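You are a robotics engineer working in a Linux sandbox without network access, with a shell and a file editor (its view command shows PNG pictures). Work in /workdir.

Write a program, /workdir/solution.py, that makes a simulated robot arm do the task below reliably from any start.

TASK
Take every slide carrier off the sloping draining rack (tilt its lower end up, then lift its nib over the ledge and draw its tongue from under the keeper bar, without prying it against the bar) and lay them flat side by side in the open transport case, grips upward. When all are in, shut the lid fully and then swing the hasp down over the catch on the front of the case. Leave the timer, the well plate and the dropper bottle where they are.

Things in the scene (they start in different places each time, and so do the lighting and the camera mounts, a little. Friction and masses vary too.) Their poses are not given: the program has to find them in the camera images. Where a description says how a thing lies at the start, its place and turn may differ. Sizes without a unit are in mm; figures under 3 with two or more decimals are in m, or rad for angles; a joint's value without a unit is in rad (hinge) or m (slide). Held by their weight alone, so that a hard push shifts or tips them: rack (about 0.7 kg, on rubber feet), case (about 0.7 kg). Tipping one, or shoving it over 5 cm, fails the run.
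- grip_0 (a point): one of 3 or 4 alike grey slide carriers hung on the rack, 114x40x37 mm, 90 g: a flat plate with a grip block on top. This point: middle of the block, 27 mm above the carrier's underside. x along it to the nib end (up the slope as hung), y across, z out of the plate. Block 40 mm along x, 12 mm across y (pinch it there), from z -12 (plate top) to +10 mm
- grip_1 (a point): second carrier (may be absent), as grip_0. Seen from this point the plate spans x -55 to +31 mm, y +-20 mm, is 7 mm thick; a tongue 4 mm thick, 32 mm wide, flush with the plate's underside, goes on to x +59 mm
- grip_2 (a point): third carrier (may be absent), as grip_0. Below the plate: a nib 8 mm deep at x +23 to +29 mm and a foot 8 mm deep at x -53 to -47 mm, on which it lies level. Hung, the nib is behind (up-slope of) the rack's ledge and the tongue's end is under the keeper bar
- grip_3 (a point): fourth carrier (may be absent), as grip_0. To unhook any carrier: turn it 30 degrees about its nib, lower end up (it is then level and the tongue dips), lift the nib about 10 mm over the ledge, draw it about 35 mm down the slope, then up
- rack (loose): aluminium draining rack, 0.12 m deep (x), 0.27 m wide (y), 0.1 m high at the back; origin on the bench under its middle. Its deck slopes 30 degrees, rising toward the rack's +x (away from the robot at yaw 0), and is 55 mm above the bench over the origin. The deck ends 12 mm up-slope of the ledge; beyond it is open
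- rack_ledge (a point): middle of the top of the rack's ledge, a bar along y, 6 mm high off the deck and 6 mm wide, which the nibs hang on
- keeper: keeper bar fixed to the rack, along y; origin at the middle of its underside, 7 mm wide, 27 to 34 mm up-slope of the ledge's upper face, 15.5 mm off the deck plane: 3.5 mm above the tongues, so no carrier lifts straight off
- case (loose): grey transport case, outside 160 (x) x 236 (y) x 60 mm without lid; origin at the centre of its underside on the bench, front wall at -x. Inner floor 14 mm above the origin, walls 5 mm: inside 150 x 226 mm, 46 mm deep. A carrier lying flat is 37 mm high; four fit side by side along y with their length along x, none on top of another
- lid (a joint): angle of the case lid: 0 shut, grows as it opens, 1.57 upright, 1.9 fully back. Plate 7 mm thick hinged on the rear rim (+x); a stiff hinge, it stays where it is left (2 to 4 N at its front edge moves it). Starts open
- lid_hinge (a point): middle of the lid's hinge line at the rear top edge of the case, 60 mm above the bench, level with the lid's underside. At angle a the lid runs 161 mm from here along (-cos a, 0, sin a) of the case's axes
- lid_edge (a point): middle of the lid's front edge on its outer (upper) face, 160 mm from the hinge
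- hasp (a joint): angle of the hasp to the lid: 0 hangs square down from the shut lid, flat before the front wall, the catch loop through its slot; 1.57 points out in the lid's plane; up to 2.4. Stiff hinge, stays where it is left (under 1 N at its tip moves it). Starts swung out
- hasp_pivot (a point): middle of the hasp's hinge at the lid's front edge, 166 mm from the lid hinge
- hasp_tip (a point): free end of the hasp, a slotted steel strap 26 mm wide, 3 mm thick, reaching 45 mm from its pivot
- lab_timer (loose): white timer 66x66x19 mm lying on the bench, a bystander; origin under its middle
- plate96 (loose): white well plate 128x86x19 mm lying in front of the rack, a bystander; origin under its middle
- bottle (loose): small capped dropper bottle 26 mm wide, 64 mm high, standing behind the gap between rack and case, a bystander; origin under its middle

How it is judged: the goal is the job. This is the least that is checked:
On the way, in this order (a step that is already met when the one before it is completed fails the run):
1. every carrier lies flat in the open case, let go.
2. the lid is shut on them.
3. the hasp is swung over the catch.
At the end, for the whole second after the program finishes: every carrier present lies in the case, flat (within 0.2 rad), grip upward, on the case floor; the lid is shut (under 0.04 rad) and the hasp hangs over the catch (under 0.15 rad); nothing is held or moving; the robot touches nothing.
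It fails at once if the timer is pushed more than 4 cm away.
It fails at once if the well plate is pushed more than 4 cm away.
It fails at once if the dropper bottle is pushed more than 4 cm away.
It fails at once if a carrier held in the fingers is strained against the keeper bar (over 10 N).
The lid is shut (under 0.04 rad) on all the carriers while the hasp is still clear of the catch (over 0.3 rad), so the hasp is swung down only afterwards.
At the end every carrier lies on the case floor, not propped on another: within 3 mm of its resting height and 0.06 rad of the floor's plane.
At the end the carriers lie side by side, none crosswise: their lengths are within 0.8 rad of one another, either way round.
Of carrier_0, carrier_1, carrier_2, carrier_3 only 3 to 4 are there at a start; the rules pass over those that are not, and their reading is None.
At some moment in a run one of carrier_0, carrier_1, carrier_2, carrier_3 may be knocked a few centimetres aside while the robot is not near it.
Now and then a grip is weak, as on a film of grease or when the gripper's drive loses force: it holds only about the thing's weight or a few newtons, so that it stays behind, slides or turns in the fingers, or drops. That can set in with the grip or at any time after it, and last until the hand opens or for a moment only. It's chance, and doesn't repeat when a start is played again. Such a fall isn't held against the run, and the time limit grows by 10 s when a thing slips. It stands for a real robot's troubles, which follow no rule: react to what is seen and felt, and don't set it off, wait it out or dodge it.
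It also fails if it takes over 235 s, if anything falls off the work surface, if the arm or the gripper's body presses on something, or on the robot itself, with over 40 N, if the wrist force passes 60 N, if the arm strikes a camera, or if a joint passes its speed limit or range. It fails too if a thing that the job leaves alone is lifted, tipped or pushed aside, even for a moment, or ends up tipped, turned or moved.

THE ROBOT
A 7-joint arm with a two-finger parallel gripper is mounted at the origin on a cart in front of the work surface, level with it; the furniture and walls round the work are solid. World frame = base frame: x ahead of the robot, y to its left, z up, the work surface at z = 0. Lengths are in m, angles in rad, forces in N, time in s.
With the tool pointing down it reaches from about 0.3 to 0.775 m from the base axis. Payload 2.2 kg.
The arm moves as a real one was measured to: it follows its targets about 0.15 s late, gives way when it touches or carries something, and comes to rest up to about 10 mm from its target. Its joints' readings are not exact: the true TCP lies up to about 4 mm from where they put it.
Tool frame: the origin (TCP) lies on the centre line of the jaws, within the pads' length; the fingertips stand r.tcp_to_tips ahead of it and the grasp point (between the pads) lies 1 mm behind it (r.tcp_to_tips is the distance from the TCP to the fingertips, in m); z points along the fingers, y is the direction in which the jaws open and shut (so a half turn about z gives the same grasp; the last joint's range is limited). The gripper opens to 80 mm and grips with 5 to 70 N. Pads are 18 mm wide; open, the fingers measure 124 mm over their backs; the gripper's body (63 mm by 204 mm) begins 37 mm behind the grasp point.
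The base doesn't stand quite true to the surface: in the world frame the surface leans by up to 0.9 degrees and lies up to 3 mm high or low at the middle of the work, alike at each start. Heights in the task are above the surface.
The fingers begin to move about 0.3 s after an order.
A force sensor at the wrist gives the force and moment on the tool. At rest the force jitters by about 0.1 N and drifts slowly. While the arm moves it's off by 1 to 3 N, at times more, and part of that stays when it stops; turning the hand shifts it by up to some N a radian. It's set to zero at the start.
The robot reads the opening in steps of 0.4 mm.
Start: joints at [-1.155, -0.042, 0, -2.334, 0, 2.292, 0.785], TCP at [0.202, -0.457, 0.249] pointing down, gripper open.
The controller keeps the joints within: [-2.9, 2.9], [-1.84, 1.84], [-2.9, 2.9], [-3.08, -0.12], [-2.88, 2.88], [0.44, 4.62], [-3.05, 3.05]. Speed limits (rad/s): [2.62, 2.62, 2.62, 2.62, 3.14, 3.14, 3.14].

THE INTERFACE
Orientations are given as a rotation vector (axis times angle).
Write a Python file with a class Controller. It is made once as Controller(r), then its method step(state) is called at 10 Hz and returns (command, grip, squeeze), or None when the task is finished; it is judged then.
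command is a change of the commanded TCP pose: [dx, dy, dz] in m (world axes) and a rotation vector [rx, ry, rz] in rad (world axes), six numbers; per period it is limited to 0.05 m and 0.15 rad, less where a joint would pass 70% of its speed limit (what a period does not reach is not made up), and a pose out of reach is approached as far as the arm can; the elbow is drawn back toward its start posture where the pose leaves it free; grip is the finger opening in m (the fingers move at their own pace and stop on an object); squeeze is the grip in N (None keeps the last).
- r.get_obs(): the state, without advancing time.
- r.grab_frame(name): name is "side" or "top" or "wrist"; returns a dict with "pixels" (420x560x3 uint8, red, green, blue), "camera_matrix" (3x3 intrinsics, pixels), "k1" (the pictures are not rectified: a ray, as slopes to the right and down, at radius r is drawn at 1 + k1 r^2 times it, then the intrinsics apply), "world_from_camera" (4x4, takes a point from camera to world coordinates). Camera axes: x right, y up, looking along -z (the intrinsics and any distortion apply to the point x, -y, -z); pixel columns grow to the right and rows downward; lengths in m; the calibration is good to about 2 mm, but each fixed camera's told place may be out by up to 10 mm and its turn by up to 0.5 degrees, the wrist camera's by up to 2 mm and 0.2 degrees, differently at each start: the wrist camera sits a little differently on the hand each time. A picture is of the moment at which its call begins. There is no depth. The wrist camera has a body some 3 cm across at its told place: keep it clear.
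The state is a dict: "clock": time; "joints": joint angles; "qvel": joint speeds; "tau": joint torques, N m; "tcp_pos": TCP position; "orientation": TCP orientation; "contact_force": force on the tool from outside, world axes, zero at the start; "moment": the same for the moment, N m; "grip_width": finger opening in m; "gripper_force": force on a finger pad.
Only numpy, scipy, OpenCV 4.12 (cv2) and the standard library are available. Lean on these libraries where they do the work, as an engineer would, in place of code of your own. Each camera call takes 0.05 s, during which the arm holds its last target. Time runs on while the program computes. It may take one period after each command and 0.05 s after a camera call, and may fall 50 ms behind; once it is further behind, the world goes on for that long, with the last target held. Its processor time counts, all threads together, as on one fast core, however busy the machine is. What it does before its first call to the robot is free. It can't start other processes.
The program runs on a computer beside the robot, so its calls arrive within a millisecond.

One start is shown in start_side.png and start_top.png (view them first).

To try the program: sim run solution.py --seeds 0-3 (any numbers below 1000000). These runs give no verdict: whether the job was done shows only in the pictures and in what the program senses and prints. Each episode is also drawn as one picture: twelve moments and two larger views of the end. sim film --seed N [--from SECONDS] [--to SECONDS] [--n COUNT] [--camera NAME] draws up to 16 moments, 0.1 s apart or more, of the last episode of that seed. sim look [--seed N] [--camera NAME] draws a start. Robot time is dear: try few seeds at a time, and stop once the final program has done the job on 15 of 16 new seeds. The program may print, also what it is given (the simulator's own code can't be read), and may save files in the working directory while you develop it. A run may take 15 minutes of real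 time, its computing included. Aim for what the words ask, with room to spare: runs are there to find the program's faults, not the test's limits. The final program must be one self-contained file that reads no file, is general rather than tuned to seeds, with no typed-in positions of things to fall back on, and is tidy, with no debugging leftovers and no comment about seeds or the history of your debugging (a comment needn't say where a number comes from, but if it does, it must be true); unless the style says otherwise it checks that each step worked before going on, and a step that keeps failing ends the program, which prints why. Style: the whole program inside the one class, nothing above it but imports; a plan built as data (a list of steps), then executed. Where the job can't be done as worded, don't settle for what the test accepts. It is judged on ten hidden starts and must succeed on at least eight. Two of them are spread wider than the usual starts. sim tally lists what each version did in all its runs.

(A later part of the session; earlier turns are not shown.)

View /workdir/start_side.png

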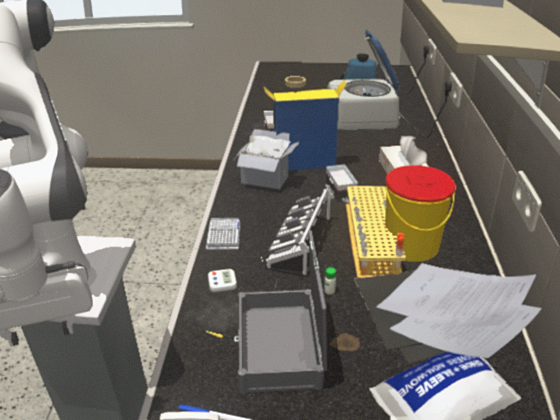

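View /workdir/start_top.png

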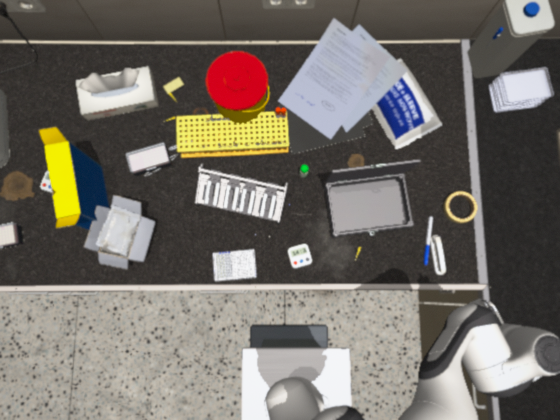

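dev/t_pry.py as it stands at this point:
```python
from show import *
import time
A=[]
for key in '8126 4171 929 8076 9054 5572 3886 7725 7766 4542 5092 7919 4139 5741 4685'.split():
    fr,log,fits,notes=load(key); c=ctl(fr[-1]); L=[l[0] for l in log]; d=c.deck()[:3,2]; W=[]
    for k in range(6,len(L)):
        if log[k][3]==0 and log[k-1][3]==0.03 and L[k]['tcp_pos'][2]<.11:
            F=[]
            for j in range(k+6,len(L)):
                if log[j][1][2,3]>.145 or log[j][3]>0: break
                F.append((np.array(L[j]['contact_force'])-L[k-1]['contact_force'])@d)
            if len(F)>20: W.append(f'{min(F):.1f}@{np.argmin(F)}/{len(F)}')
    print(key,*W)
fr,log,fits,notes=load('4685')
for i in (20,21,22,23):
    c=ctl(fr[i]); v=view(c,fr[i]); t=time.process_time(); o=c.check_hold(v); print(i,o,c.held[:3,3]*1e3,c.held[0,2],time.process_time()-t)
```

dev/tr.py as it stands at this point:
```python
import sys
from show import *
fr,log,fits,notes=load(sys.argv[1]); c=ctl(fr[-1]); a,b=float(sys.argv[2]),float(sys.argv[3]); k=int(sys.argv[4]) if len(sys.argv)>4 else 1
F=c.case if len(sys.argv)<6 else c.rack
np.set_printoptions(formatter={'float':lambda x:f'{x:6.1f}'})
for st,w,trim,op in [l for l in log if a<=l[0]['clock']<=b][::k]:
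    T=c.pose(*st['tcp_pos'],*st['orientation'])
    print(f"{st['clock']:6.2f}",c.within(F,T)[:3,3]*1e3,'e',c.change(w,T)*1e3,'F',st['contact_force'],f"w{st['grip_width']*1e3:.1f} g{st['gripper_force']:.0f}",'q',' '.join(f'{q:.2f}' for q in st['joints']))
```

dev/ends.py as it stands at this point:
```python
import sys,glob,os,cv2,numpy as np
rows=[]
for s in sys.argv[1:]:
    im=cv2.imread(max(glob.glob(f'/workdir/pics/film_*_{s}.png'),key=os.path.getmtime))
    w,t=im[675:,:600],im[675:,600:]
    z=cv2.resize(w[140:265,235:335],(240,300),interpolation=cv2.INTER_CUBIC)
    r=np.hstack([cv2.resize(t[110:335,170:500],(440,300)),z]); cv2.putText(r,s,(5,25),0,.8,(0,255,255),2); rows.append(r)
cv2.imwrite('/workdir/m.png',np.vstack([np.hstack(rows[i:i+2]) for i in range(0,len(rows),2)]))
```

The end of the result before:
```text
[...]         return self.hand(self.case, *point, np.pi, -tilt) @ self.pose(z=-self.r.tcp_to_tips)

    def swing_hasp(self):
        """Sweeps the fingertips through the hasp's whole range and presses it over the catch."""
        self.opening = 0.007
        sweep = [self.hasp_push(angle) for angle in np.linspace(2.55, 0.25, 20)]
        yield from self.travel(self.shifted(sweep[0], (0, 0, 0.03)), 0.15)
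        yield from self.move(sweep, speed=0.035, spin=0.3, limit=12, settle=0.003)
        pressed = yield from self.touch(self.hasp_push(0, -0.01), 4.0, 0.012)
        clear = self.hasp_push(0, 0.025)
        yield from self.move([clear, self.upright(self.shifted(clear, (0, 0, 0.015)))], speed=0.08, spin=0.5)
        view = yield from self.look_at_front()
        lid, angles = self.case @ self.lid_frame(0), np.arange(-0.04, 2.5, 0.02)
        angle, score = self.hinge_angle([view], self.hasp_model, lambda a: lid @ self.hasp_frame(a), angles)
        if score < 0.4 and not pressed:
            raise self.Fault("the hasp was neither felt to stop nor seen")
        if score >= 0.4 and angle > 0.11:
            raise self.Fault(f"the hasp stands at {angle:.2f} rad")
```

```bash
cd /workdir/dev; export OMP_NUM_THREADS=1 OPENBLAS_NUM_THREADS=1; python3 ksim.py ../solution.py 4; cd ..; awk 'length>120{print FNR": "$0}' solution.py; sim run dev/wrap.py --seeds 409,410 | grep -v "weak force 1"; cd dev; python3 t_pry.py 2>&1 | head -0; python3 tr.py 9893 8 24 5 r | cut -c1-112
```

```text
49 [ 0.48  0.11  0.09  0.51 -0.18 -0.05] T121 dev 12@29 sv 0.026@9 trim 13 lim 0.04 [ 0.1  0.1 -0.1 -2.6 -1.2  3.2 -1.2] []
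59 [ 0.45  0.2   0.29  0.45 -0.15 -0.1 ] T122 dev 12@30 sv 0.019@119 trim 14 lim 0.04 [ 0.2  0.1 -0.1 -2.6 -1.3  3.2 -1.1] []
60 [ 0.49  0.13  0.3   0.41 -0.26  0.12] T124 dev 10@52 sv 0.014@52 trim 12 lim 0.00 [ 0.4  0.1 -0.3 -2.6 -1.2  3.2 -1.3] []
79 [ 0.48  0.18  0.26  0.51 -0.19  0.24] T123 dev 10@30 sv 0.012@31 trim 13 lim 0.00 [ 0.6  0.1 -0.5 -2.6 -1.2  3.3 -1.3] []
mean T 122.9874999999973 max 128.499999999997 dev pct [ 6.095  6.867  7.985 11.795] faults 0
seed 409: ran (161.92 s, 5.97 s of it while the program computed)
  peaks (forces smoothed over 0.04 s; joint_speed as a share of its limit): {'wrist_N': 14.69, 'joint_speed': 0.7}
  printed:
    [  0.1 s] find the rack and the case: done
    [  6.4 s]   lid_inner 1.60 score 0.90
    [  6.4 s] measure the case: done
    [  8.5 s] 4 carriers on the rack
    [  8.5 s] count the carriers: done
    [ 33.9 s] stow carrier 1, if there is one: done
    [ 59.1 s] stow carrier 2, if there is one: done
    [ 76.0 s] stow carrier 3, if there is one: try 1 failed: the grip has gone weak
    [ 77.4 s]   carrier moved 6 mm at [0.489 0.15  0.079] yaw -0.01
    [100.5 s] stow carrier 3, if there is one: done
    [126.8 s] stow carrier 4, if there is one: done
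    [127.7 s] confirm that all are in the case: done
    [138.3 s] turn the lid down: done
    [146.6 s]   lid 0.000 case moved [ 0.42  -0.939 -1.424 -0.292  0.748 16.844]
    [146.6 s] press the lid shut: done
    [160.3 s]   lid 0.000 case moved [ 0.571 -0.028 -0.051  0.     0.     0.236]
    [160.3 s]   hasp_model -0.02 score 0.75
    [160.3 s] swing the hasp down: done
    key 9893
seed 410: ran (151.64 s, 5.84 s of it while the program computed)
  peaks (forces smoothed over 0.04 s; joint_speed as a share of its limit): {'wrist_N': 12.13, 'joint_speed': 0.69}
  printed:
    [  0.1 s] find the rack and the case: done
    [  6.1 s]   lid_inner 1.65 score 0.82
    [  6.1 s] measure the case: done
    [  8.8 s] 4 carriers on the rack
    [  8.8 s] count the carriers: done
    [ 34.5 s] stow carrier 1, if there is one: done
    [ 52.5 s]   carrier moved 14 mm at [ 0.46  -0.341  0.04 ] yaw -0.01
    [ 60.9 s] stow carrier 2, if there is one: done
    [ 88.9 s] stow carrier 3, if there is one: done
    [116.5 s] stow carrier 4, if there is one: done
    [117.4 s] confirm that all are in the case: done
    [128.5 s] turn the lid down: done
    [136.4 s]   lid 0.000 case moved [ 0.229 -0.006 -2.403 -0.282  0.719 25.614]
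    [136.4 s] press the lid shut: done
    [150.1 s]   lid 0.000 case moved [ 0.227 -0.022  0.034  0.     0.     1.266]
    [150.1 s]   hasp_model 0.00 score 0.80
    [150.1 s] swing the hasp down: done
    key 3024
seed 409 drawn, picture: /workdir/pics/film_63_409.png
seed 410 drawn, picture: /workdir/pics/film_63_410.png
2 run
  8.04 [ -29.5  -49.2  247.2] e [  -5.8  -29.8    9.6    6.1    4.9   73.0] F [  -0.6    1.6    1.1] w80.1 g0 q 
  8.54 [ -23.5   17.2  227.8] e [  -1.1    2.1    0.6    2.5   -1.1   49.0] F [  -0.5    1.2   -0.4] w80.1 g0 q 
  9.48 [ -29.8  -24.3  200.1] e [   7.4   23.8   18.2   -2.2   16.0  -10.7] F [  -1.1    2.3    0.1] w64.3 g0 q 
  9.98 [ -42.7  -88.1  146.1] e [   2.2   -5.3    5.2  -21.5  144.3    5.4] F [   0.3    0.5   -1.6] w30.2 g0 q 
 10.48 [ -37.0  -77.9  146.0] e [   8.1    4.9   13.0  -19.2   77.7   -2.4] F [  -1.1    0.1   -0.1] w29.9 g0 q 
 10.98 [ -39.3  -77.5  135.6] e [   5.7    5.3    2.6   -7.5   37.7   -0.5] F [  -1.2    1.5   -0.4] w29.9 g0 q 
 11.48 [ -40.1  -81.5  133.9] e [   4.9    1.3    1.0    6.5    3.5   -0.1] F [  -0.5    1.1   -0.2] w29.9 g0 q 
 12.54 [ -43.1  -82.7  131.0] e [  -5.1    0.3    9.7    4.5  -10.0  -10.8] F [  -0.4    0.9   -0.1] w29.9 g0 q 
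 13.04 [ -29.8  -84.6  103.1] e [  -3.6   -1.4    1.2   -7.8   -6.0   -7.1] F [   0.6    0.9   -0.7] w29.9 g0 q 
 13.54 [ -23.3  -82.4  103.5] e [   3.0    0.8    1.6    5.6   -5.5    6.9] F [  -0.6    0.9   -0.6] w29.9 g0 q 
 14.04 [ -26.4  -82.4  101.5] e [  -1.1    0.8    1.4    2.2    0.8    1.2] F [  -0.8    1.0   -0.1] w29.9 g0 q 
 14.54 [ -22.4  -84.8   92.1] e [  -3.7   -1.6    3.2  -11.4   -2.1   -1.6] F [  -0.1    0.4   -0.8] w29.9 g0 q 
 15.04 [ -16.1  -82.7   81.7] e [  -0.8    0.5   -1.1    1.9    2.7    0.4] F [  -0.7    0.9   -0.4] w29.9 g0 q 
 15.54 [ -13.5  -83.0   83.2] e [   1.7    0.1    0.3    2.4   -1.9    0.9] F [  -0.3    0.4   -0.2] w29.9 g0 q 
 16.04 [ -14.8  -83.0   82.9] e [   0.5    0.1    0.0    2.3   -0.1    1.0] F [  -0.5    1.1   -0.8] w29.9 g0 q 
 16.59 [ -14.4  -83.0   82.9] e [   0.9    0.2   -0.0    2.4   -0.6    0.8] F [  -0.1    0.6   -0.0] w11.7 g30 q
 17.09 [ -14.4  -82.7   82.9] e [   0.5    0.3   -1.2   -0.1   -9.6    1.4] F [  -2.3   -0.1    1.3] w11.7 g30 q
 17.59 [ -13.5  -81.9   84.9] e [  -0.3    0.9   -4.0    8.5  -30.1   -3.3] F [  -5.3    0.8    6.4] w11.7 g30 q
 18.09 [  -9.4  -81.3   91.0] e [   1.6    1.5   -3.1    9.0  -27.1   -2.7] F [  -2.5    1.7    0.8] w11.7 g30 q
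 18.59 [  -6.5  -83.4   95.8] e [   1.9   -0.6   -3.2    4.4  -30.9    0.7] F [  -0.5    1.0   -1.3] w11.7 g30 q
 19.09 [  -6.8  -85.1  101.1] e [  -1.5   -2.2   -2.3    1.8  -25.7   -0.6] F [   0.3    1.2   -1.7] w11.7 g30 q
 19.59 [  -4.0  -81.7  104.5] e [  -0.4    1.1   -1.1    2.6    3.0    2.7] F [  -0.2    1.6   -1.1] w11.7 g30 q
 20.14 [  -2.5  -82.6  106.9] e [   1.0    0.2    0.2   -6.8   10.6    1.4] F [  -0.2    0.7   -0.9] w11.7 g30 q
 20.64 [  -4.8  -83.7  108.7] e [  -1.2   -0.9    0.1   -7.7   16.1   -0.3] F [  -0.5    0.9   -0.6] w11.7 g30 q
 21.14 [  -4.7  -83.2  107.2] e [  -1.1   -0.4   -1.5   -1.3    5.1    0.1] F [  -0.4    0.5   -1.2] w11.7 g30 q
 21.69 [  -7.9  -82.8  108.4] e [   5.5   -0.1   -0.3   -0.6    1.8    0.7] F [  -0.5    1.1   -0.7] w11.7 g30 q
 22.19 [ -27.7  -82.7  107.8] e [   5.1    0.1    1.1   -1.1    2.3   -0.3] F [   0.1    1.3   -1.3] w11.7 g30 q
 22.74 [ -41.3  -83.1  106.7] e [  -0.1   -0.3   -4.7   -2.8    1.4   -0.7] F [  -0.5    0.8   -1.2] w11.7 g30 q
 23.24 [ -42.7  -83.4  135.5] e [   2.8   -0.5   -8.2    0.2  -24.2   -0.2] F [   0.3    1.4   -0.8] w11.7 g30 q
 23.74 [ -41.5 -104.2  155.9] e [  -2.3   25.4   -1.4   -3.9   -7.3   -1.9] F [  -0.5    2.3   -0.6] w11.7 g30 q
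```

```bash
cd /workdir; cp solution.py dev/final_b.py; F="(case|carriers|is one|lid down|shut): done$|drawn|printed"; sim run solution.py --seeds 500-503 | tee dev/acc1.txt | grep -v -E "$F"; sim run solution.py --seeds 504-507 | tee dev/acc2.txt | grep -v -E "$F"; python3 dev/ends.py 500 501 502 503 504 505 506 507; sim tally | tail -1
```

View /workdir/m.png

```text
seed 500: ran (163.51 s, 6.36 s of it while the program computed)
  peaks (forces smoothed over 0.04 s; joint_speed as a share of its limit): {'wrist_N': 14.1, 'joint_speed': 0.69}
    [  9.1 s] 4 carriers on the rack
    [103.6 s] stow carrier 4, if there is one: try 1 failed: the grip has gone weak
    [162.0 s] swing the hasp down: done
seed 501: ran (128.42 s, 5.92 s of it while the program computed)
  peaks (forces smoothed over 0.04 s; joint_speed as a share of its limit): {'wrist_N': 13.53, 'joint_speed': 0.58}
    [  8.8 s] 3 carriers on the rack
    [126.9 s] swing the hasp down: done
seed 502: ran (163.31 s, 6.41 s of it while the program computed)
  peaks (forces smoothed over 0.04 s; joint_speed as a share of its limit): {'wrist_N': 10.31, 'joint_speed': 0.69}
    [  8.8 s] 4 carriers on the rack
    [ 78.0 s] stow carrier 3, if there is one: try 1 failed: the grip has gone weak
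    [161.8 s] swing the hasp down: done
seed 503: ran (125.68 s, 5.08 s of it while the program computed)
  peaks (forces smoothed over 0.04 s; joint_speed as a share of its limit): {'wrist_N': 13.06, 'joint_speed': 0.7}
    [  8.9 s] 3 carriers on the rack
    [124.2 s] swing the hasp down: done
4 run
seed 504: ran (152.37 s, 6.92 s of it while the program computed)
  peaks (forces smoothed over 0.04 s; joint_speed as a share of its limit): {'wrist_N': 15.81, 'joint_speed': 0.69}
    [  8.4 s] 3 carriers on the rack
    [ 52.6 s] stow carrier 2, if there is one: try 1 failed: the carrier has shifted in the fingers
    [ 88.6 s] stow carrier 3, if there is one: try 1 failed: the grip has gone weak
    [151.0 s] swing the hasp down: done
seed 505: ran (123.93 s, 6.63 s of it while the program computed)
  peaks (forces smoothed over 0.04 s; joint_speed as a share of its limit): {'wrist_N': 11.35, 'joint_speed': 0.66}
    [  8.6 s] 3 carriers on the rack
    [122.3 s] swing the hasp down: done
seed 506: ran (130.41 s, 5.61 s of it while the program computed)
  peaks (forces smoothed over 0.04 s; joint_speed as a share of its limit): {'wrist_N': 13.24, 'joint_speed': 0.69}
    [  8.6 s] 3 carriers on the rack
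    [128.9 s] swing the hasp down: done
seed 507: ran (155.37 s, 7.27 s of it while the program computed)
  peaks (forces smoothed over 0.04 s; joint_speed as a share of its limit): {'wrist_N': 14.42, 'joint_speed': 0.7}
    [  8.1 s] 4 carriers on the rack
    [ 18.4 s] stow carrier 1, if there is one: try 1 failed: the grip is not firm
    [153.9 s] swing the hasp down: done
4 run
version 16, solution.py as it stands: 8 runs, on seeds 500-507; peak wrist force 16 N, highest fall 0 mm, largest shift of a thing to be left alone 0 mm
```

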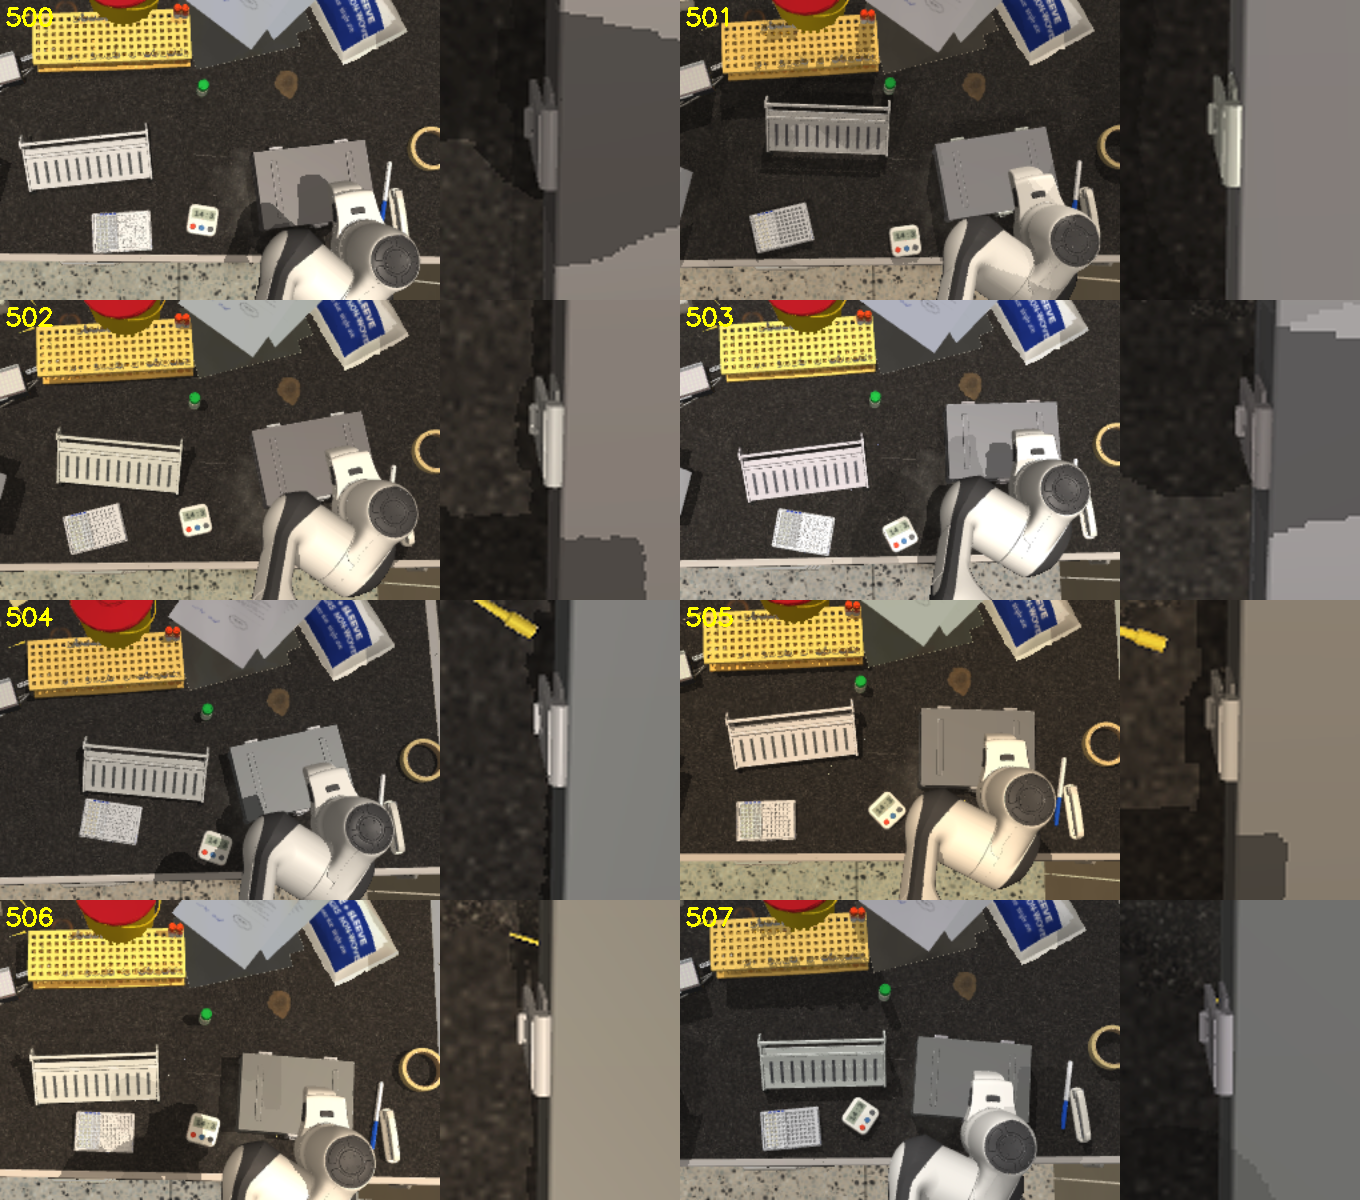

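```bash
cd /workdir; F="(case|carriers|is one|lid down|shut): done$|drawn|printed"; sim run solution.py --seeds 508-511 | tee dev/acc3.txt | grep -v -E "$F"; sim run solution.py --seeds 512-515 | tee dev/acc4.txt | grep -v -E "$F"; python3 dev/ends.py 508 509 510 511 512 513 514 515; sim tally | tail -1
python3 - <<'E'
import re,subprocess,cv2,numpy as np
txt=''.join(open(f'/workdir/dev/acc{i}.txt').read() for i in (1,2,3,4)); ims=[]
for s,b in re.findall(r'seed (\d+): (?:ran|stopped)(.*?)(?=\nseed |\Z)',txt,re.S):
    m=re.search(r'\[\s*([\d.]+) s\] confirm that all are in the case: done',b)
    if not m: print('no confirm',s); continue
    t=float(m.group(1)); o=subprocess.run(f'sim film --seed {s} --from {t} --to {t+.2} --n 1 --camera wrist',shell=True,capture_output=True,text=True).stdout
    im=cv2.imread(o.split('picture: ')[1].split()[0]); h=im.shape[0]; im=cv2.resize(im[:,:h*4//3],(400,300)); cv2.putText(im,s+' n='+re.search(r'(\d) carriers on',b).group(1),(230,290),0,.7,(0,255,255),2); ims.append(im)
while len(ims)%4: ims.append(ims[0]*0)
cv2.imwrite('/workdir/m2.png',np.vstack([np.hstack(ims[i:i+4]) for i in range(0,len(ims),4)]))
E
```

View /workdir/m.png

View /workdir/m2.png

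```text
seed 508: ran (167.68 s, 6.53 s of it while the program computed)
  peaks (forces smoothed over 0.04 s; joint_speed as a share of its limit): {'wrist_N': 16.76, 'joint_speed': 0.7}
    [  8.6 s] 4 carriers on the rack
    [ 46.1 s] stow carrier 2, if there is one: try 1 failed: the grip has gone weak
    [151.8 s] swing the hasp down: try 1 failed: met 13 N
    [152.6 s] swing the hasp down: try 2 failed: met 16 N
    [166.2 s] swing the hasp down: try 3 failed: the hasp was neither felt to stop nor seen
    [166.2 s] stopping: could not swing the hasp down
seed 509: ran (149.22 s, 6.02 s of it while the program computed)
  peaks (forces smoothed over 0.04 s; joint_speed as a share of its limit): {'wrist_N': 15.41, 'joint_speed': 0.7}
    [  8.7 s] 4 carriers on the rack
    [147.7 s] swing the hasp down: done
seed 510: ran (146.97 s, 6.32 s of it while the program computed)
  peaks (forces smoothed over 0.04 s; joint_speed as a share of its limit): {'wrist_N': 14.09, 'joint_speed': 0.69}
    [  8.7 s] 3 carriers on the rack
    [ 44.9 s] stow carrier 2, if there is one: try 1 failed: the grip is not firm
    [ 83.4 s] stow carrier 3, if there is one: try 1 failed: the grip has gone weak
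    [145.5 s] swing the hasp down: done
seed 511: ran (147.17 s, 6.38 s of it while the program computed)
  peaks (forces smoothed over 0.04 s; joint_speed as a share of its limit): {'wrist_N': 14.73, 'joint_speed': 0.7}
    [  8.3 s] 4 carriers on the rack
    [145.7 s] swing the hasp down: done
4 run
seed 512: ran (150.89 s, 6.64 s of it while the program computed)
  peaks (forces smoothed over 0.04 s; joint_speed as a share of its limit): {'wrist_N': 14.58, 'joint_speed': 0.7}
    [  8.7 s] 4 carriers on the rack
    [149.4 s] swing the hasp down: done
seed 513: ran (146.37 s, 6.38 s of it while the program computed)
  peaks (forces smoothed over 0.04 s; joint_speed as a share of its limit): {'wrist_N': 11.82, 'joint_speed': 0.69}
    [  8.6 s] 4 carriers on the rack
    [144.9 s] swing the hasp down: done
seed 514: ran (122.57 s, 6.17 s of it while the program computed)
  peaks (forces smoothed over 0.04 s; joint_speed as a share of its limit): {'wrist_N': 14.66, 'joint_speed': 0.69}
    [  8.5 s] 3 carriers on the rack
    [121.1 s] swing the hasp down: done
seed 515: ran (168.54 s, 7.19 s of it while the program computed)
  peaks (forces smoothed over 0.04 s; joint_speed as a share of its limit): {'wrist_N': 12.17, 'joint_speed': 0.69}
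    [  8.5 s] 4 carriers on the rack
    [138.0 s] swing the hasp down: try 1 failed: met 13 N
    [152.6 s] swing the hasp down: try 2 failed: the hasp was neither felt to stop nor seen
    [167.1 s] swing the hasp down: try 3 failed: the hasp was neither felt to stop nor seen
    [167.1 s] stopping: could not swing the hasp down
4 run
version 16, solution.py as it stands: 16 runs, on seeds 500-515; peak wrist force 17 N, highest fall 0 mm, largest shift of a thing to be left alone 0 mm
```

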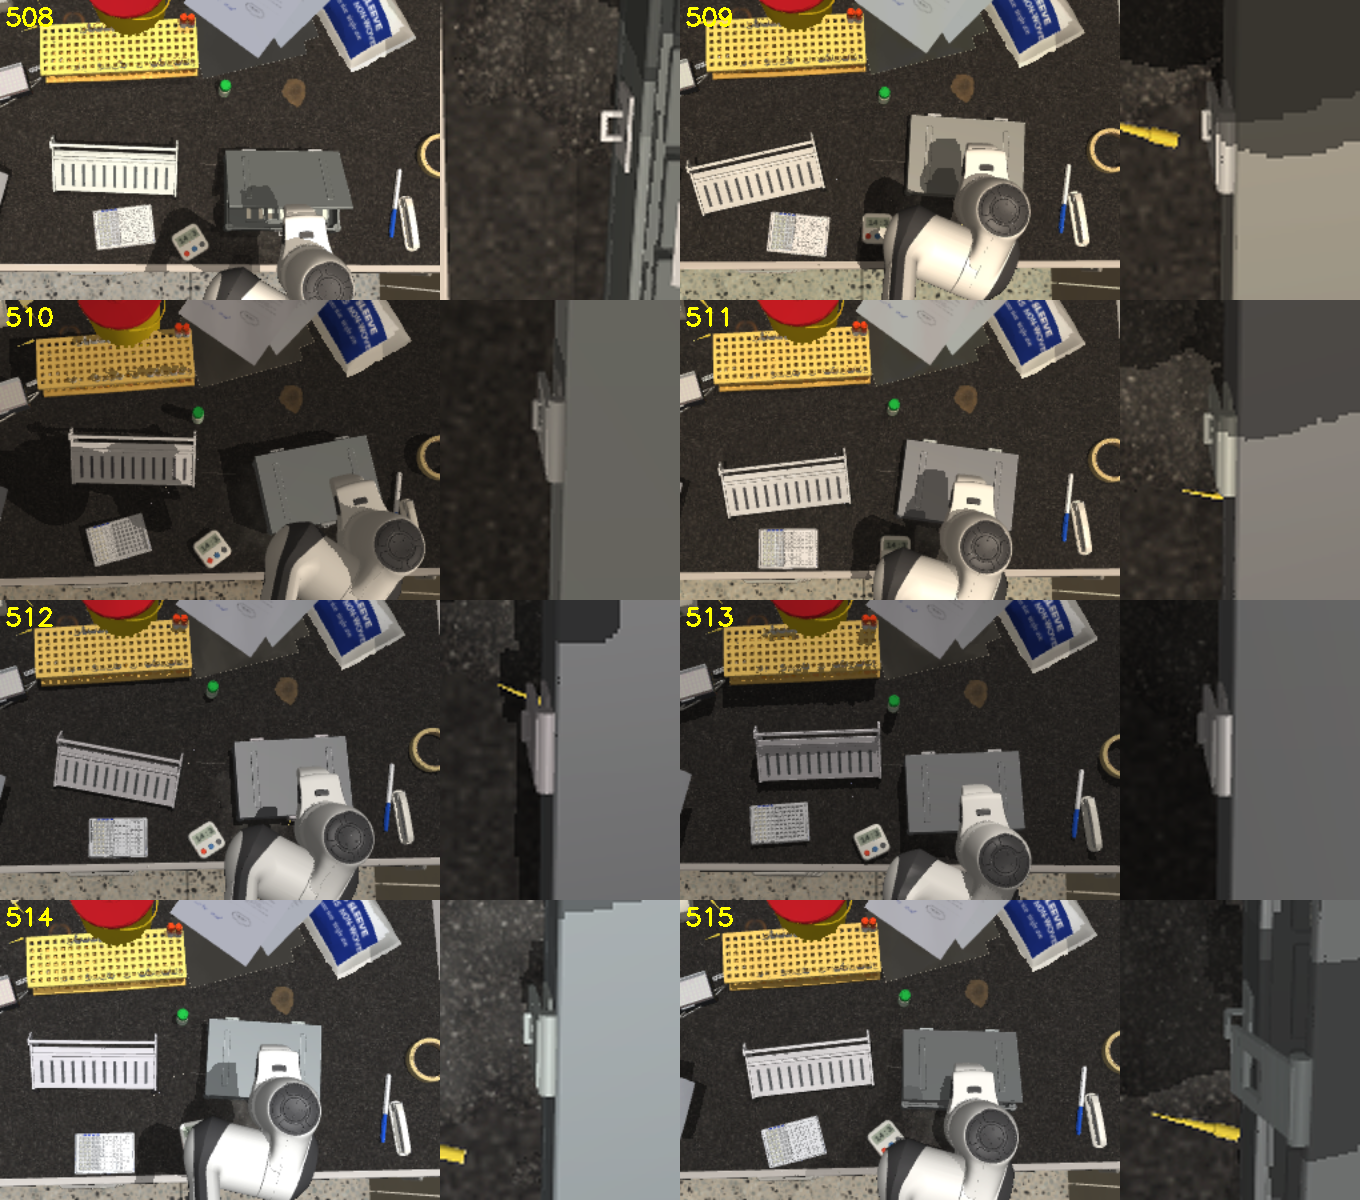

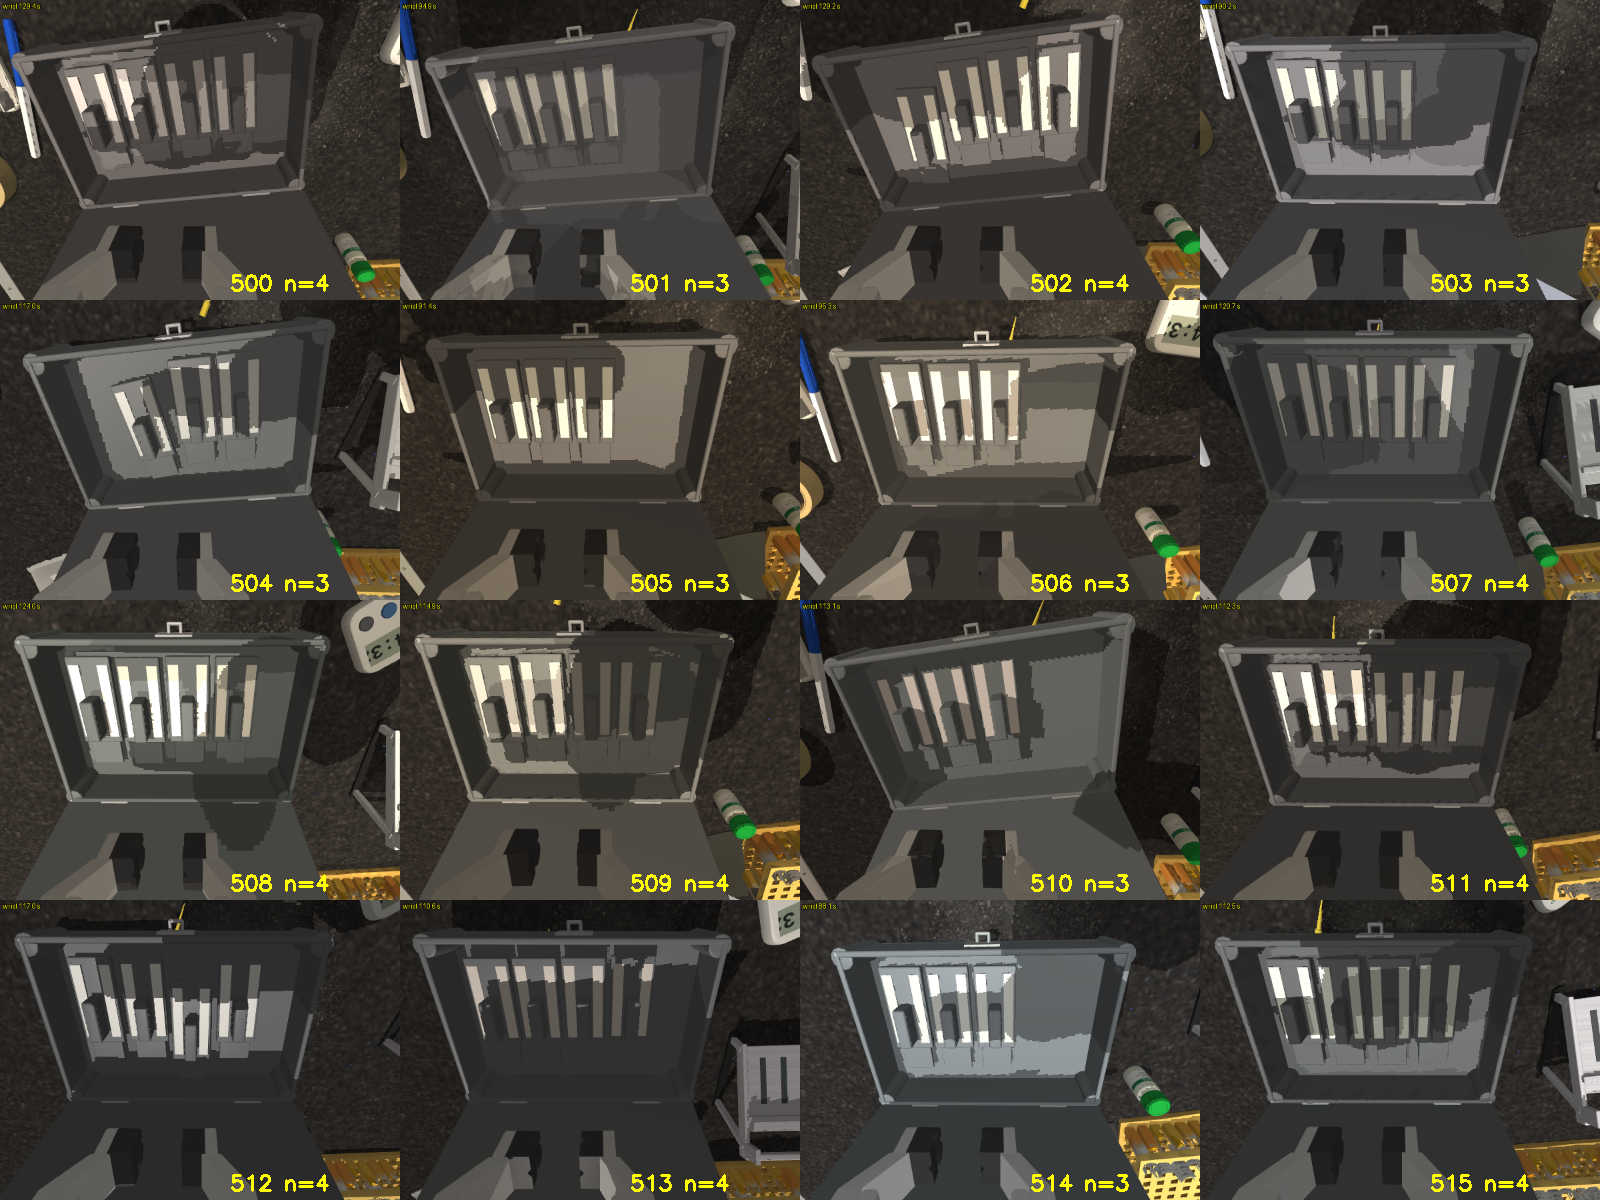

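```bash
cd /workdir; sim film --seed 508 --from 146.5 --to 153.5 --n 16 --camera wrist; sim film --seed 515 --from 133 --to 139.5 --n 16 --camera wrist;  sim film --seed 515 --from 133 --to 139.5 --n 16 --camera side; ls -t pics | head -3
```

```text
picture: /workdir/pics/part_24_508.png
picture: /workdir/pics/part_25_515.png
picture: /workdir/pics/part_26_515.png
part_26_515.png
part_25_515.png
part_24_508.png
```

View /workdir/pics/part_24_508.png

View /workdir/pics/part_25_515.png

```bash
cd /workdir/dev; python3 tr.py 9893 149.5 158 2 | cut -c1-175
```

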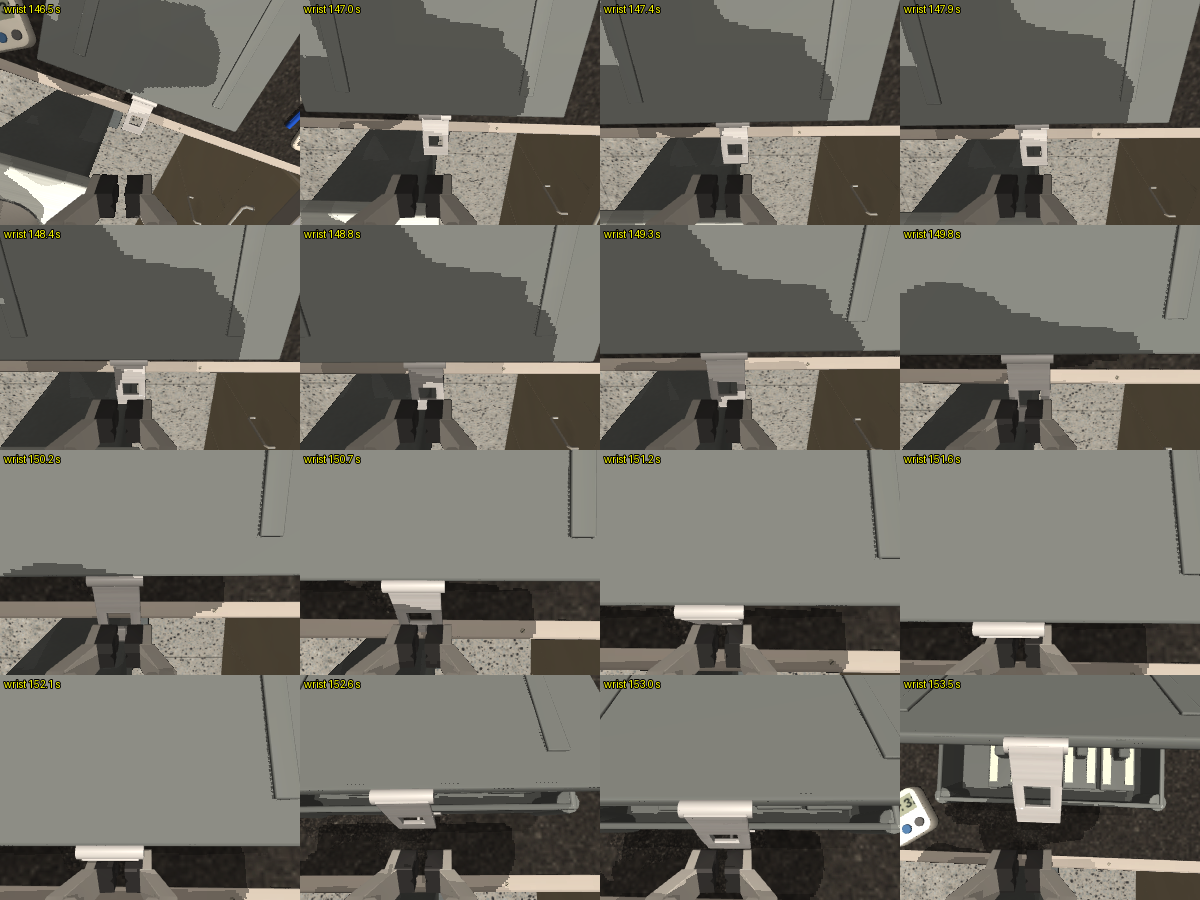

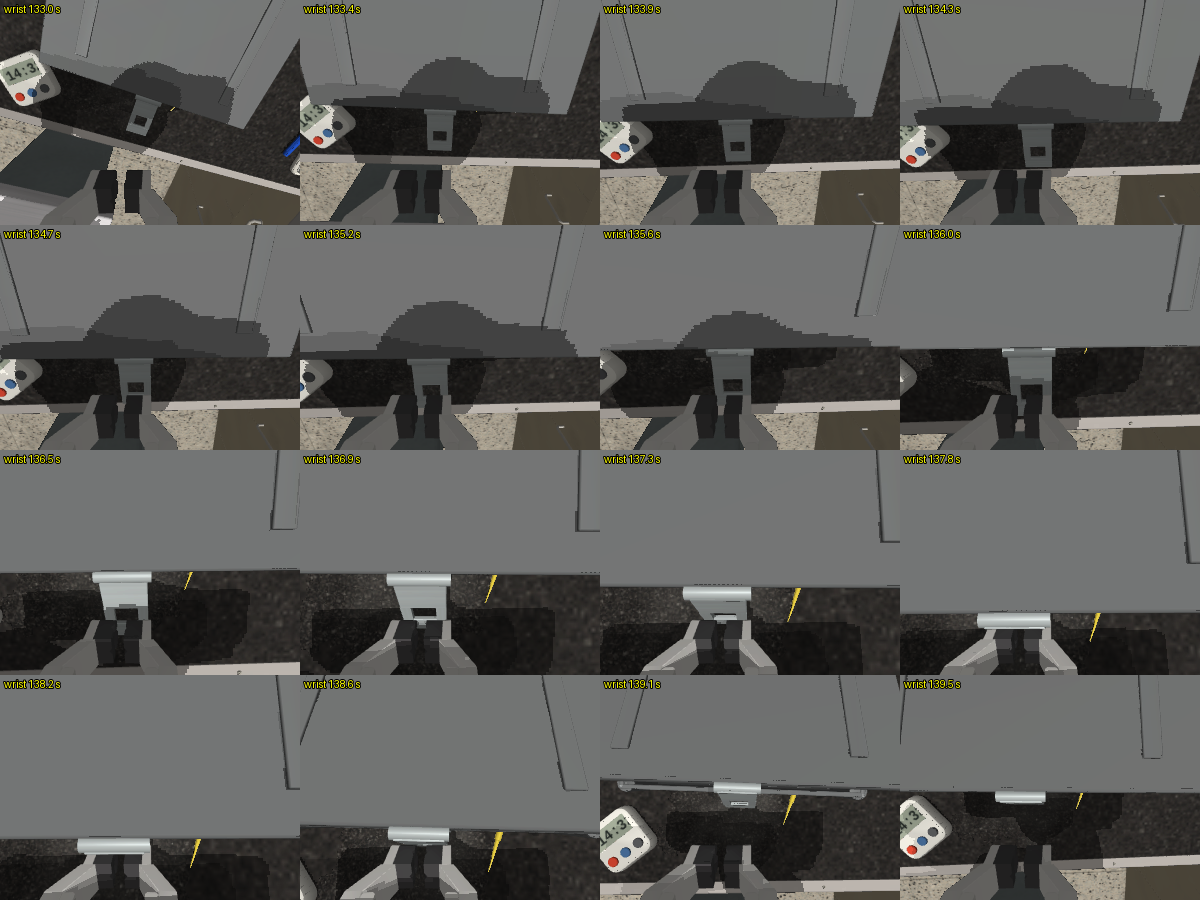

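```text
149.53 [ -97.2   -0.3  133.9] e [   0.4   -0.2    0.1    6.1    1.6  -13.8] F [   0.5   -0.2    0.5] w7.2 g0 q -0.58 0.07 0.08 -2.57 -0.00 2.64 0.11
149.72 [ -97.5   -0.7  133.6] e [   0.1   -0.7    4.0    2.0    3.2   -6.5] F [   0.3    0.4   -0.1] w7.2 g0 q -0.58 0.08 0.08 -2.57 -0.01 2.64 0.11
149.93 [ -98.9    0.4  127.7] e [  -1.4    0.1    5.1    2.4    6.3   -3.1] F [   0.3    0.3   -0.5] w7.2 g0 q -0.58 0.09 0.08 -2.57 -0.02 2.65 0.11
150.12 [ -98.4    0.2  120.1] e [  -0.9    0.0    4.3    1.7    3.3   -1.9] F [   0.8    0.2   -0.7] w7.2 g0 q -0.58 0.11 0.07 -2.57 -0.02 2.68 0.11
150.32 [ -97.9   -0.4  113.6] e [  -0.1   -0.5    4.5   -0.0   -0.5   -1.4] F [   0.5   -0.1   -0.4] w7.2 g0 q -0.57 0.13 0.07 -2.57 -0.02 2.70 0.11
150.53 [ -98.6   -0.4  106.6] e [   1.9    0.0    2.8    0.8    0.9   -1.0] F [  -0.1    0.3   -0.1] w7.2 g0 q -0.57 0.15 0.06 -2.57 -0.02 2.72 0.11
150.72 [-102.6   -0.8   99.7] e [   3.2   -0.2   -0.2    2.2    4.8   -5.8] F [   0.1    0.2   -0.2] w7.2 g0 q -0.56 0.16 0.06 -2.58 -0.02 2.73 0.11
150.93 [-106.1   -2.3   97.6] e [   5.0   -1.4    2.3   -1.9    1.0  -13.1] F [   0.3    0.3   -0.1] w7.2 g0 q -0.56 0.16 0.05 -2.58 -0.02 2.75 0.11
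151.12 [-111.0   -0.4   93.9] e [   3.9    0.4    4.1   -6.2   15.1  -15.1] F [   0.7    0.1   -0.3] w7.2 g0 q -0.56 0.16 0.04 -2.60 -0.02 2.77 0.11
151.32 [-116.3    2.4   86.6] e [   1.3    2.7    2.7  -15.2   44.4   -3.9] F [  -0.3    0.2    0.5] w7.2 g0 q -0.57 0.17 0.04 -2.63 -0.01 2.81 0.08
151.53 [-120.6    0.9   79.5] e [  -0.5    0.8    2.1  -15.1   54.6   -1.1] F [   0.2   -0.2   -0.9] w7.2 g0 q -0.60 0.19 0.07 -2.65 0.09 2.89 -0.03
151.72 [-122.1    0.9   73.4] e [  -0.9    0.8    2.8  -10.1   49.1    1.1] F [   0.1    0.1    0.8] w7.2 g0 q -0.70 0.21 0.18 -2.67 0.25 2.96 -0.18
151.93 [-123.2    1.3   67.2] e [  -1.0    1.1    3.2   -9.1   44.7    4.0] F [   1.3   -0.0    0.2] w7.2 g0 q -0.86 0.24 0.35 -2.68 0.41 3.04 -0.35
152.12 [-125.3    1.7   60.3] e [  -2.2    1.3    2.6  -11.5   46.8    8.4] F [   0.8    0.9    0.8] w7.2 g0 q -1.07 0.29 0.55 -2.69 0.51 3.12 -0.48
152.32 [-127.2    0.5   53.8] e [  -3.8   -0.2    2.7  -12.6   49.0    6.7] F [  -0.0    0.4    0.2] w7.2 g0 q -1.27 0.37 0.73 -2.70 0.52 3.21 -0.55
152.53 [-127.0   -0.2   47.4] e [  -4.5   -1.1    3.0  -11.2   48.9    4.8] F [   0.5    0.5    0.4] w7.2 g0 q -1.42 0.46 0.83 -2.71 0.47 3.29 -0.57
152.72 [-123.8   -0.9   41.0] e [  -3.7   -1.6    3.0  -13.9   43.6   15.5] F [  -0.9   -1.3    0.4] w7.2 g0 q -1.51 0.55 0.88 -2.72 0.38 3.36 -0.57
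152.93 [-120.9   -1.7   34.4] e [  -4.6   -2.7    1.7  -16.0   21.3   24.3] F [   0.7   -0.1    0.1] w7.2 g0 q -1.57 0.64 0.88 -2.72 0.28 3.42 -0.57
153.12 [-113.9   -1.7   31.1] e [  -2.2   -2.2    2.3   -7.3  -15.6   17.8] F [  -1.5   -0.3   -0.5] w7.2 g0 q -1.59 0.70 0.88 -2.71 0.22 3.47 -0.55
153.32 [-109.2   -2.1   28.9] e [   0.4   -2.0    1.6    8.7  -30.8    0.3] F [   0.2   -0.2    0.6] w7.2 g0 q -1.59 0.73 0.87 -2.70 0.18 3.48 -0.52
153.53 [-107.4   -1.3   26.8] e [   2.0   -0.9   -0.4   15.6  -28.4   -6.6] F [  -1.0   -0.1    0.4] w7.2 g0 q -1.57 0.73 0.86 -2.70 0.15 3.48 -0.48
153.72 [-106.5    3.3   22.6] e [   2.1    3.8   -4.6   22.9  -18.6   -5.2] F [  -0.3    0.0    0.4] w7.2 g0 q -1.55 0.73 0.83 -2.70 0.13 3.48 -0.45
153.93 [-106.6    4.1   21.4] e [   1.8    4.5   -5.9   18.8  -11.3   -3.2] F [   0.1    0.9   -0.4] w7.2 g0 q -1.52 0.72 0.81 -2.70 0.11 3.48 -0.42
154.12 [-106.0    0.7   24.7] e [   3.0    1.3   -2.6    3.5   -9.0   -3.0] F [  -0.8    0.2   -1.2] w7.2 g0 q -1.51 0.70 0.80 -2.70 0.08 3.48 -0.39
154.32 [-106.3   -3.2   28.0] e [   3.5   -2.6    0.8  -10.0   -8.7   -4.6] F [  -0.1   -0.0    0.1] w7.2 g0 q -1.50 0.68 0.78 -2.70 0.05 3.48 -0.36
154.53 [-107.4   -3.0   29.2] e [   2.3   -2.6    2.0  -14.1   -8.9   -0.3] F [   0.2    0.5    0.1] w7.2 g0 q -1.49 0.67 0.77 -2.70 0.02 3.48 -0.34
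154.72 [-109.0   -0.5   27.9] e [   0.0   -0.5    0.8   -7.4   -6.0   -2.4] F [  -0.4    0.7   -0.4] w7.2 g0 q -1.49 0.67 0.76 -2.71 -0.00 3.48 -0.31
154.93 [-109.5   -0.7   27.6] e [  -1.7   -1.0    0.8   -5.3   -5.8   -5.5] F [  -0.0   -0.2    0.1] w7.2 g0 q -1.49 0.66 0.75 -2.71 -0.02 3.48 -0.29
155.12 [-107.8   -0.6   27.8] e [  -2.3   -1.1    1.5   -6.3   -5.3   -5.3] F [  -0.6    0.6   -0.1] w7.2 g0 q -1.48 0.66 0.74 -2.70 -0.04 3.48 -0.27
155.32 [-105.6    0.4   26.4] e [  -2.5   -0.1    0.7   -3.5   -1.9   -4.4] F [  -0.1    0.1    0.5] w7.2 g0 q -1.46 0.66 0.73 -2.70 -0.06 3.47 -0.25
155.53 [-103.1    0.3   25.9] e [  -2.3   -0.1    0.6   -3.1   -1.3   -2.2] F [  -0.9   -0.1    0.5] w7.2 g0 q -1.45 0.66 0.72 -2.69 -0.07 3.47 -0.23
155.72 [-102.0    0.2   25.4] e [  -3.3   -0.4    0.7   -3.0    0.3   -2.6] F [  -3.1    0.4    3.0] w7.2 g2 q -1.43 0.66 0.71 -2.69 -0.08 3.47 -0.22
155.93 [-101.6    0.1   25.5] e [   0.3   -0.0    0.0   -0.6    1.0   -0.3] F [  -3.8   -0.2    3.7] w7.2 g2 q -1.43 0.65 0.70 -2.69 -0.09 3.47 -0.20
156.12 [-101.8   -0.1   25.7] e [   0.1   -0.3    0.2   -3.2    0.6    3.4] F [  -2.3    0.9    1.5] w7.2 g1 q -1.42 0.65 0.69 -2.69 -0.11 3.47 -0.19
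156.32 [-102.2   -0.0   25.5] e [   5.4    0.9    0.8   -2.9    0.0    3.5] F [  -0.4    0.2    0.3] w7.2 g0 q -1.42 0.65 0.69 -2.69 -0.13 3.47 -0.18
156.53 [-107.0    0.1   23.0] e [  11.7    2.4   -0.9   -3.1   -9.6    7.9] F [   0.6    0.5   -0.2] w7.2 g0 q -1.42 0.65 0.67 -2.69 -0.15 3.47 -0.17
156.72 [-118.5   -1.2   20.1] e [   5.8   -0.1   -5.8    8.3  -51.6    0.7] F [   0.1   -0.6    0.0] w7.2 g0 q -1.43 0.64 0.65 -2.70 -0.16 3.46 -0.17
156.93 [-125.2    0.2   21.0] e [  -1.0    0.0   -9.2   33.5  -91.1    5.9] F [  -0.1   -0.6   -0.1] w7.2 g0 q -1.40 0.59 0.64 -2.71 -0.16 3.39 -0.14
157.12 [-126.9    1.5   24.1] e [  -2.9    0.9  -10.3   34.7  -86.5   11.8] F [   0.1    0.4    0.8] w7.2 g0 q -1.27 0.49 0.56 -2.70 -0.11 3.29 -0.09
157.32 [-124.0   -2.6   32.5] e [   0.7   -2.5   -4.5    9.3  -43.7   12.9] F [   0.8    0.2   -0.3] w7.2 g0 q -1.06 0.40 0.42 -2.67 -0.07 3.17 -0.03
157.53 [-121.8   -2.3   41.7] e [   2.9   -1.8   -1.8  -15.5    6.0    8.5] F [   0.7    0.0   -1.2] w7.2 g0 q -0.90 0.34 0.30 -2.66 -0.07 3.09 0.03
157.72 [-122.2   -1.9   49.8] e [   2.3   -1.5  -23.7  -18.2   27.1    0.1] F [   0.4   -0.2   -1.4] w7.2 g0 q -0.87 0.30 0.28 -2.66 -0.05 3.04 0.04
157.93 [-118.1   -7.3   80.9] e [   7.4   -5.9  -40.7  -19.7   25.7  -15.4] F [   0.4    0.9   -1.1] w7.2 g0 q -0.90 0.21 0.33 -2.66 0.03 2.95 -0.00
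```

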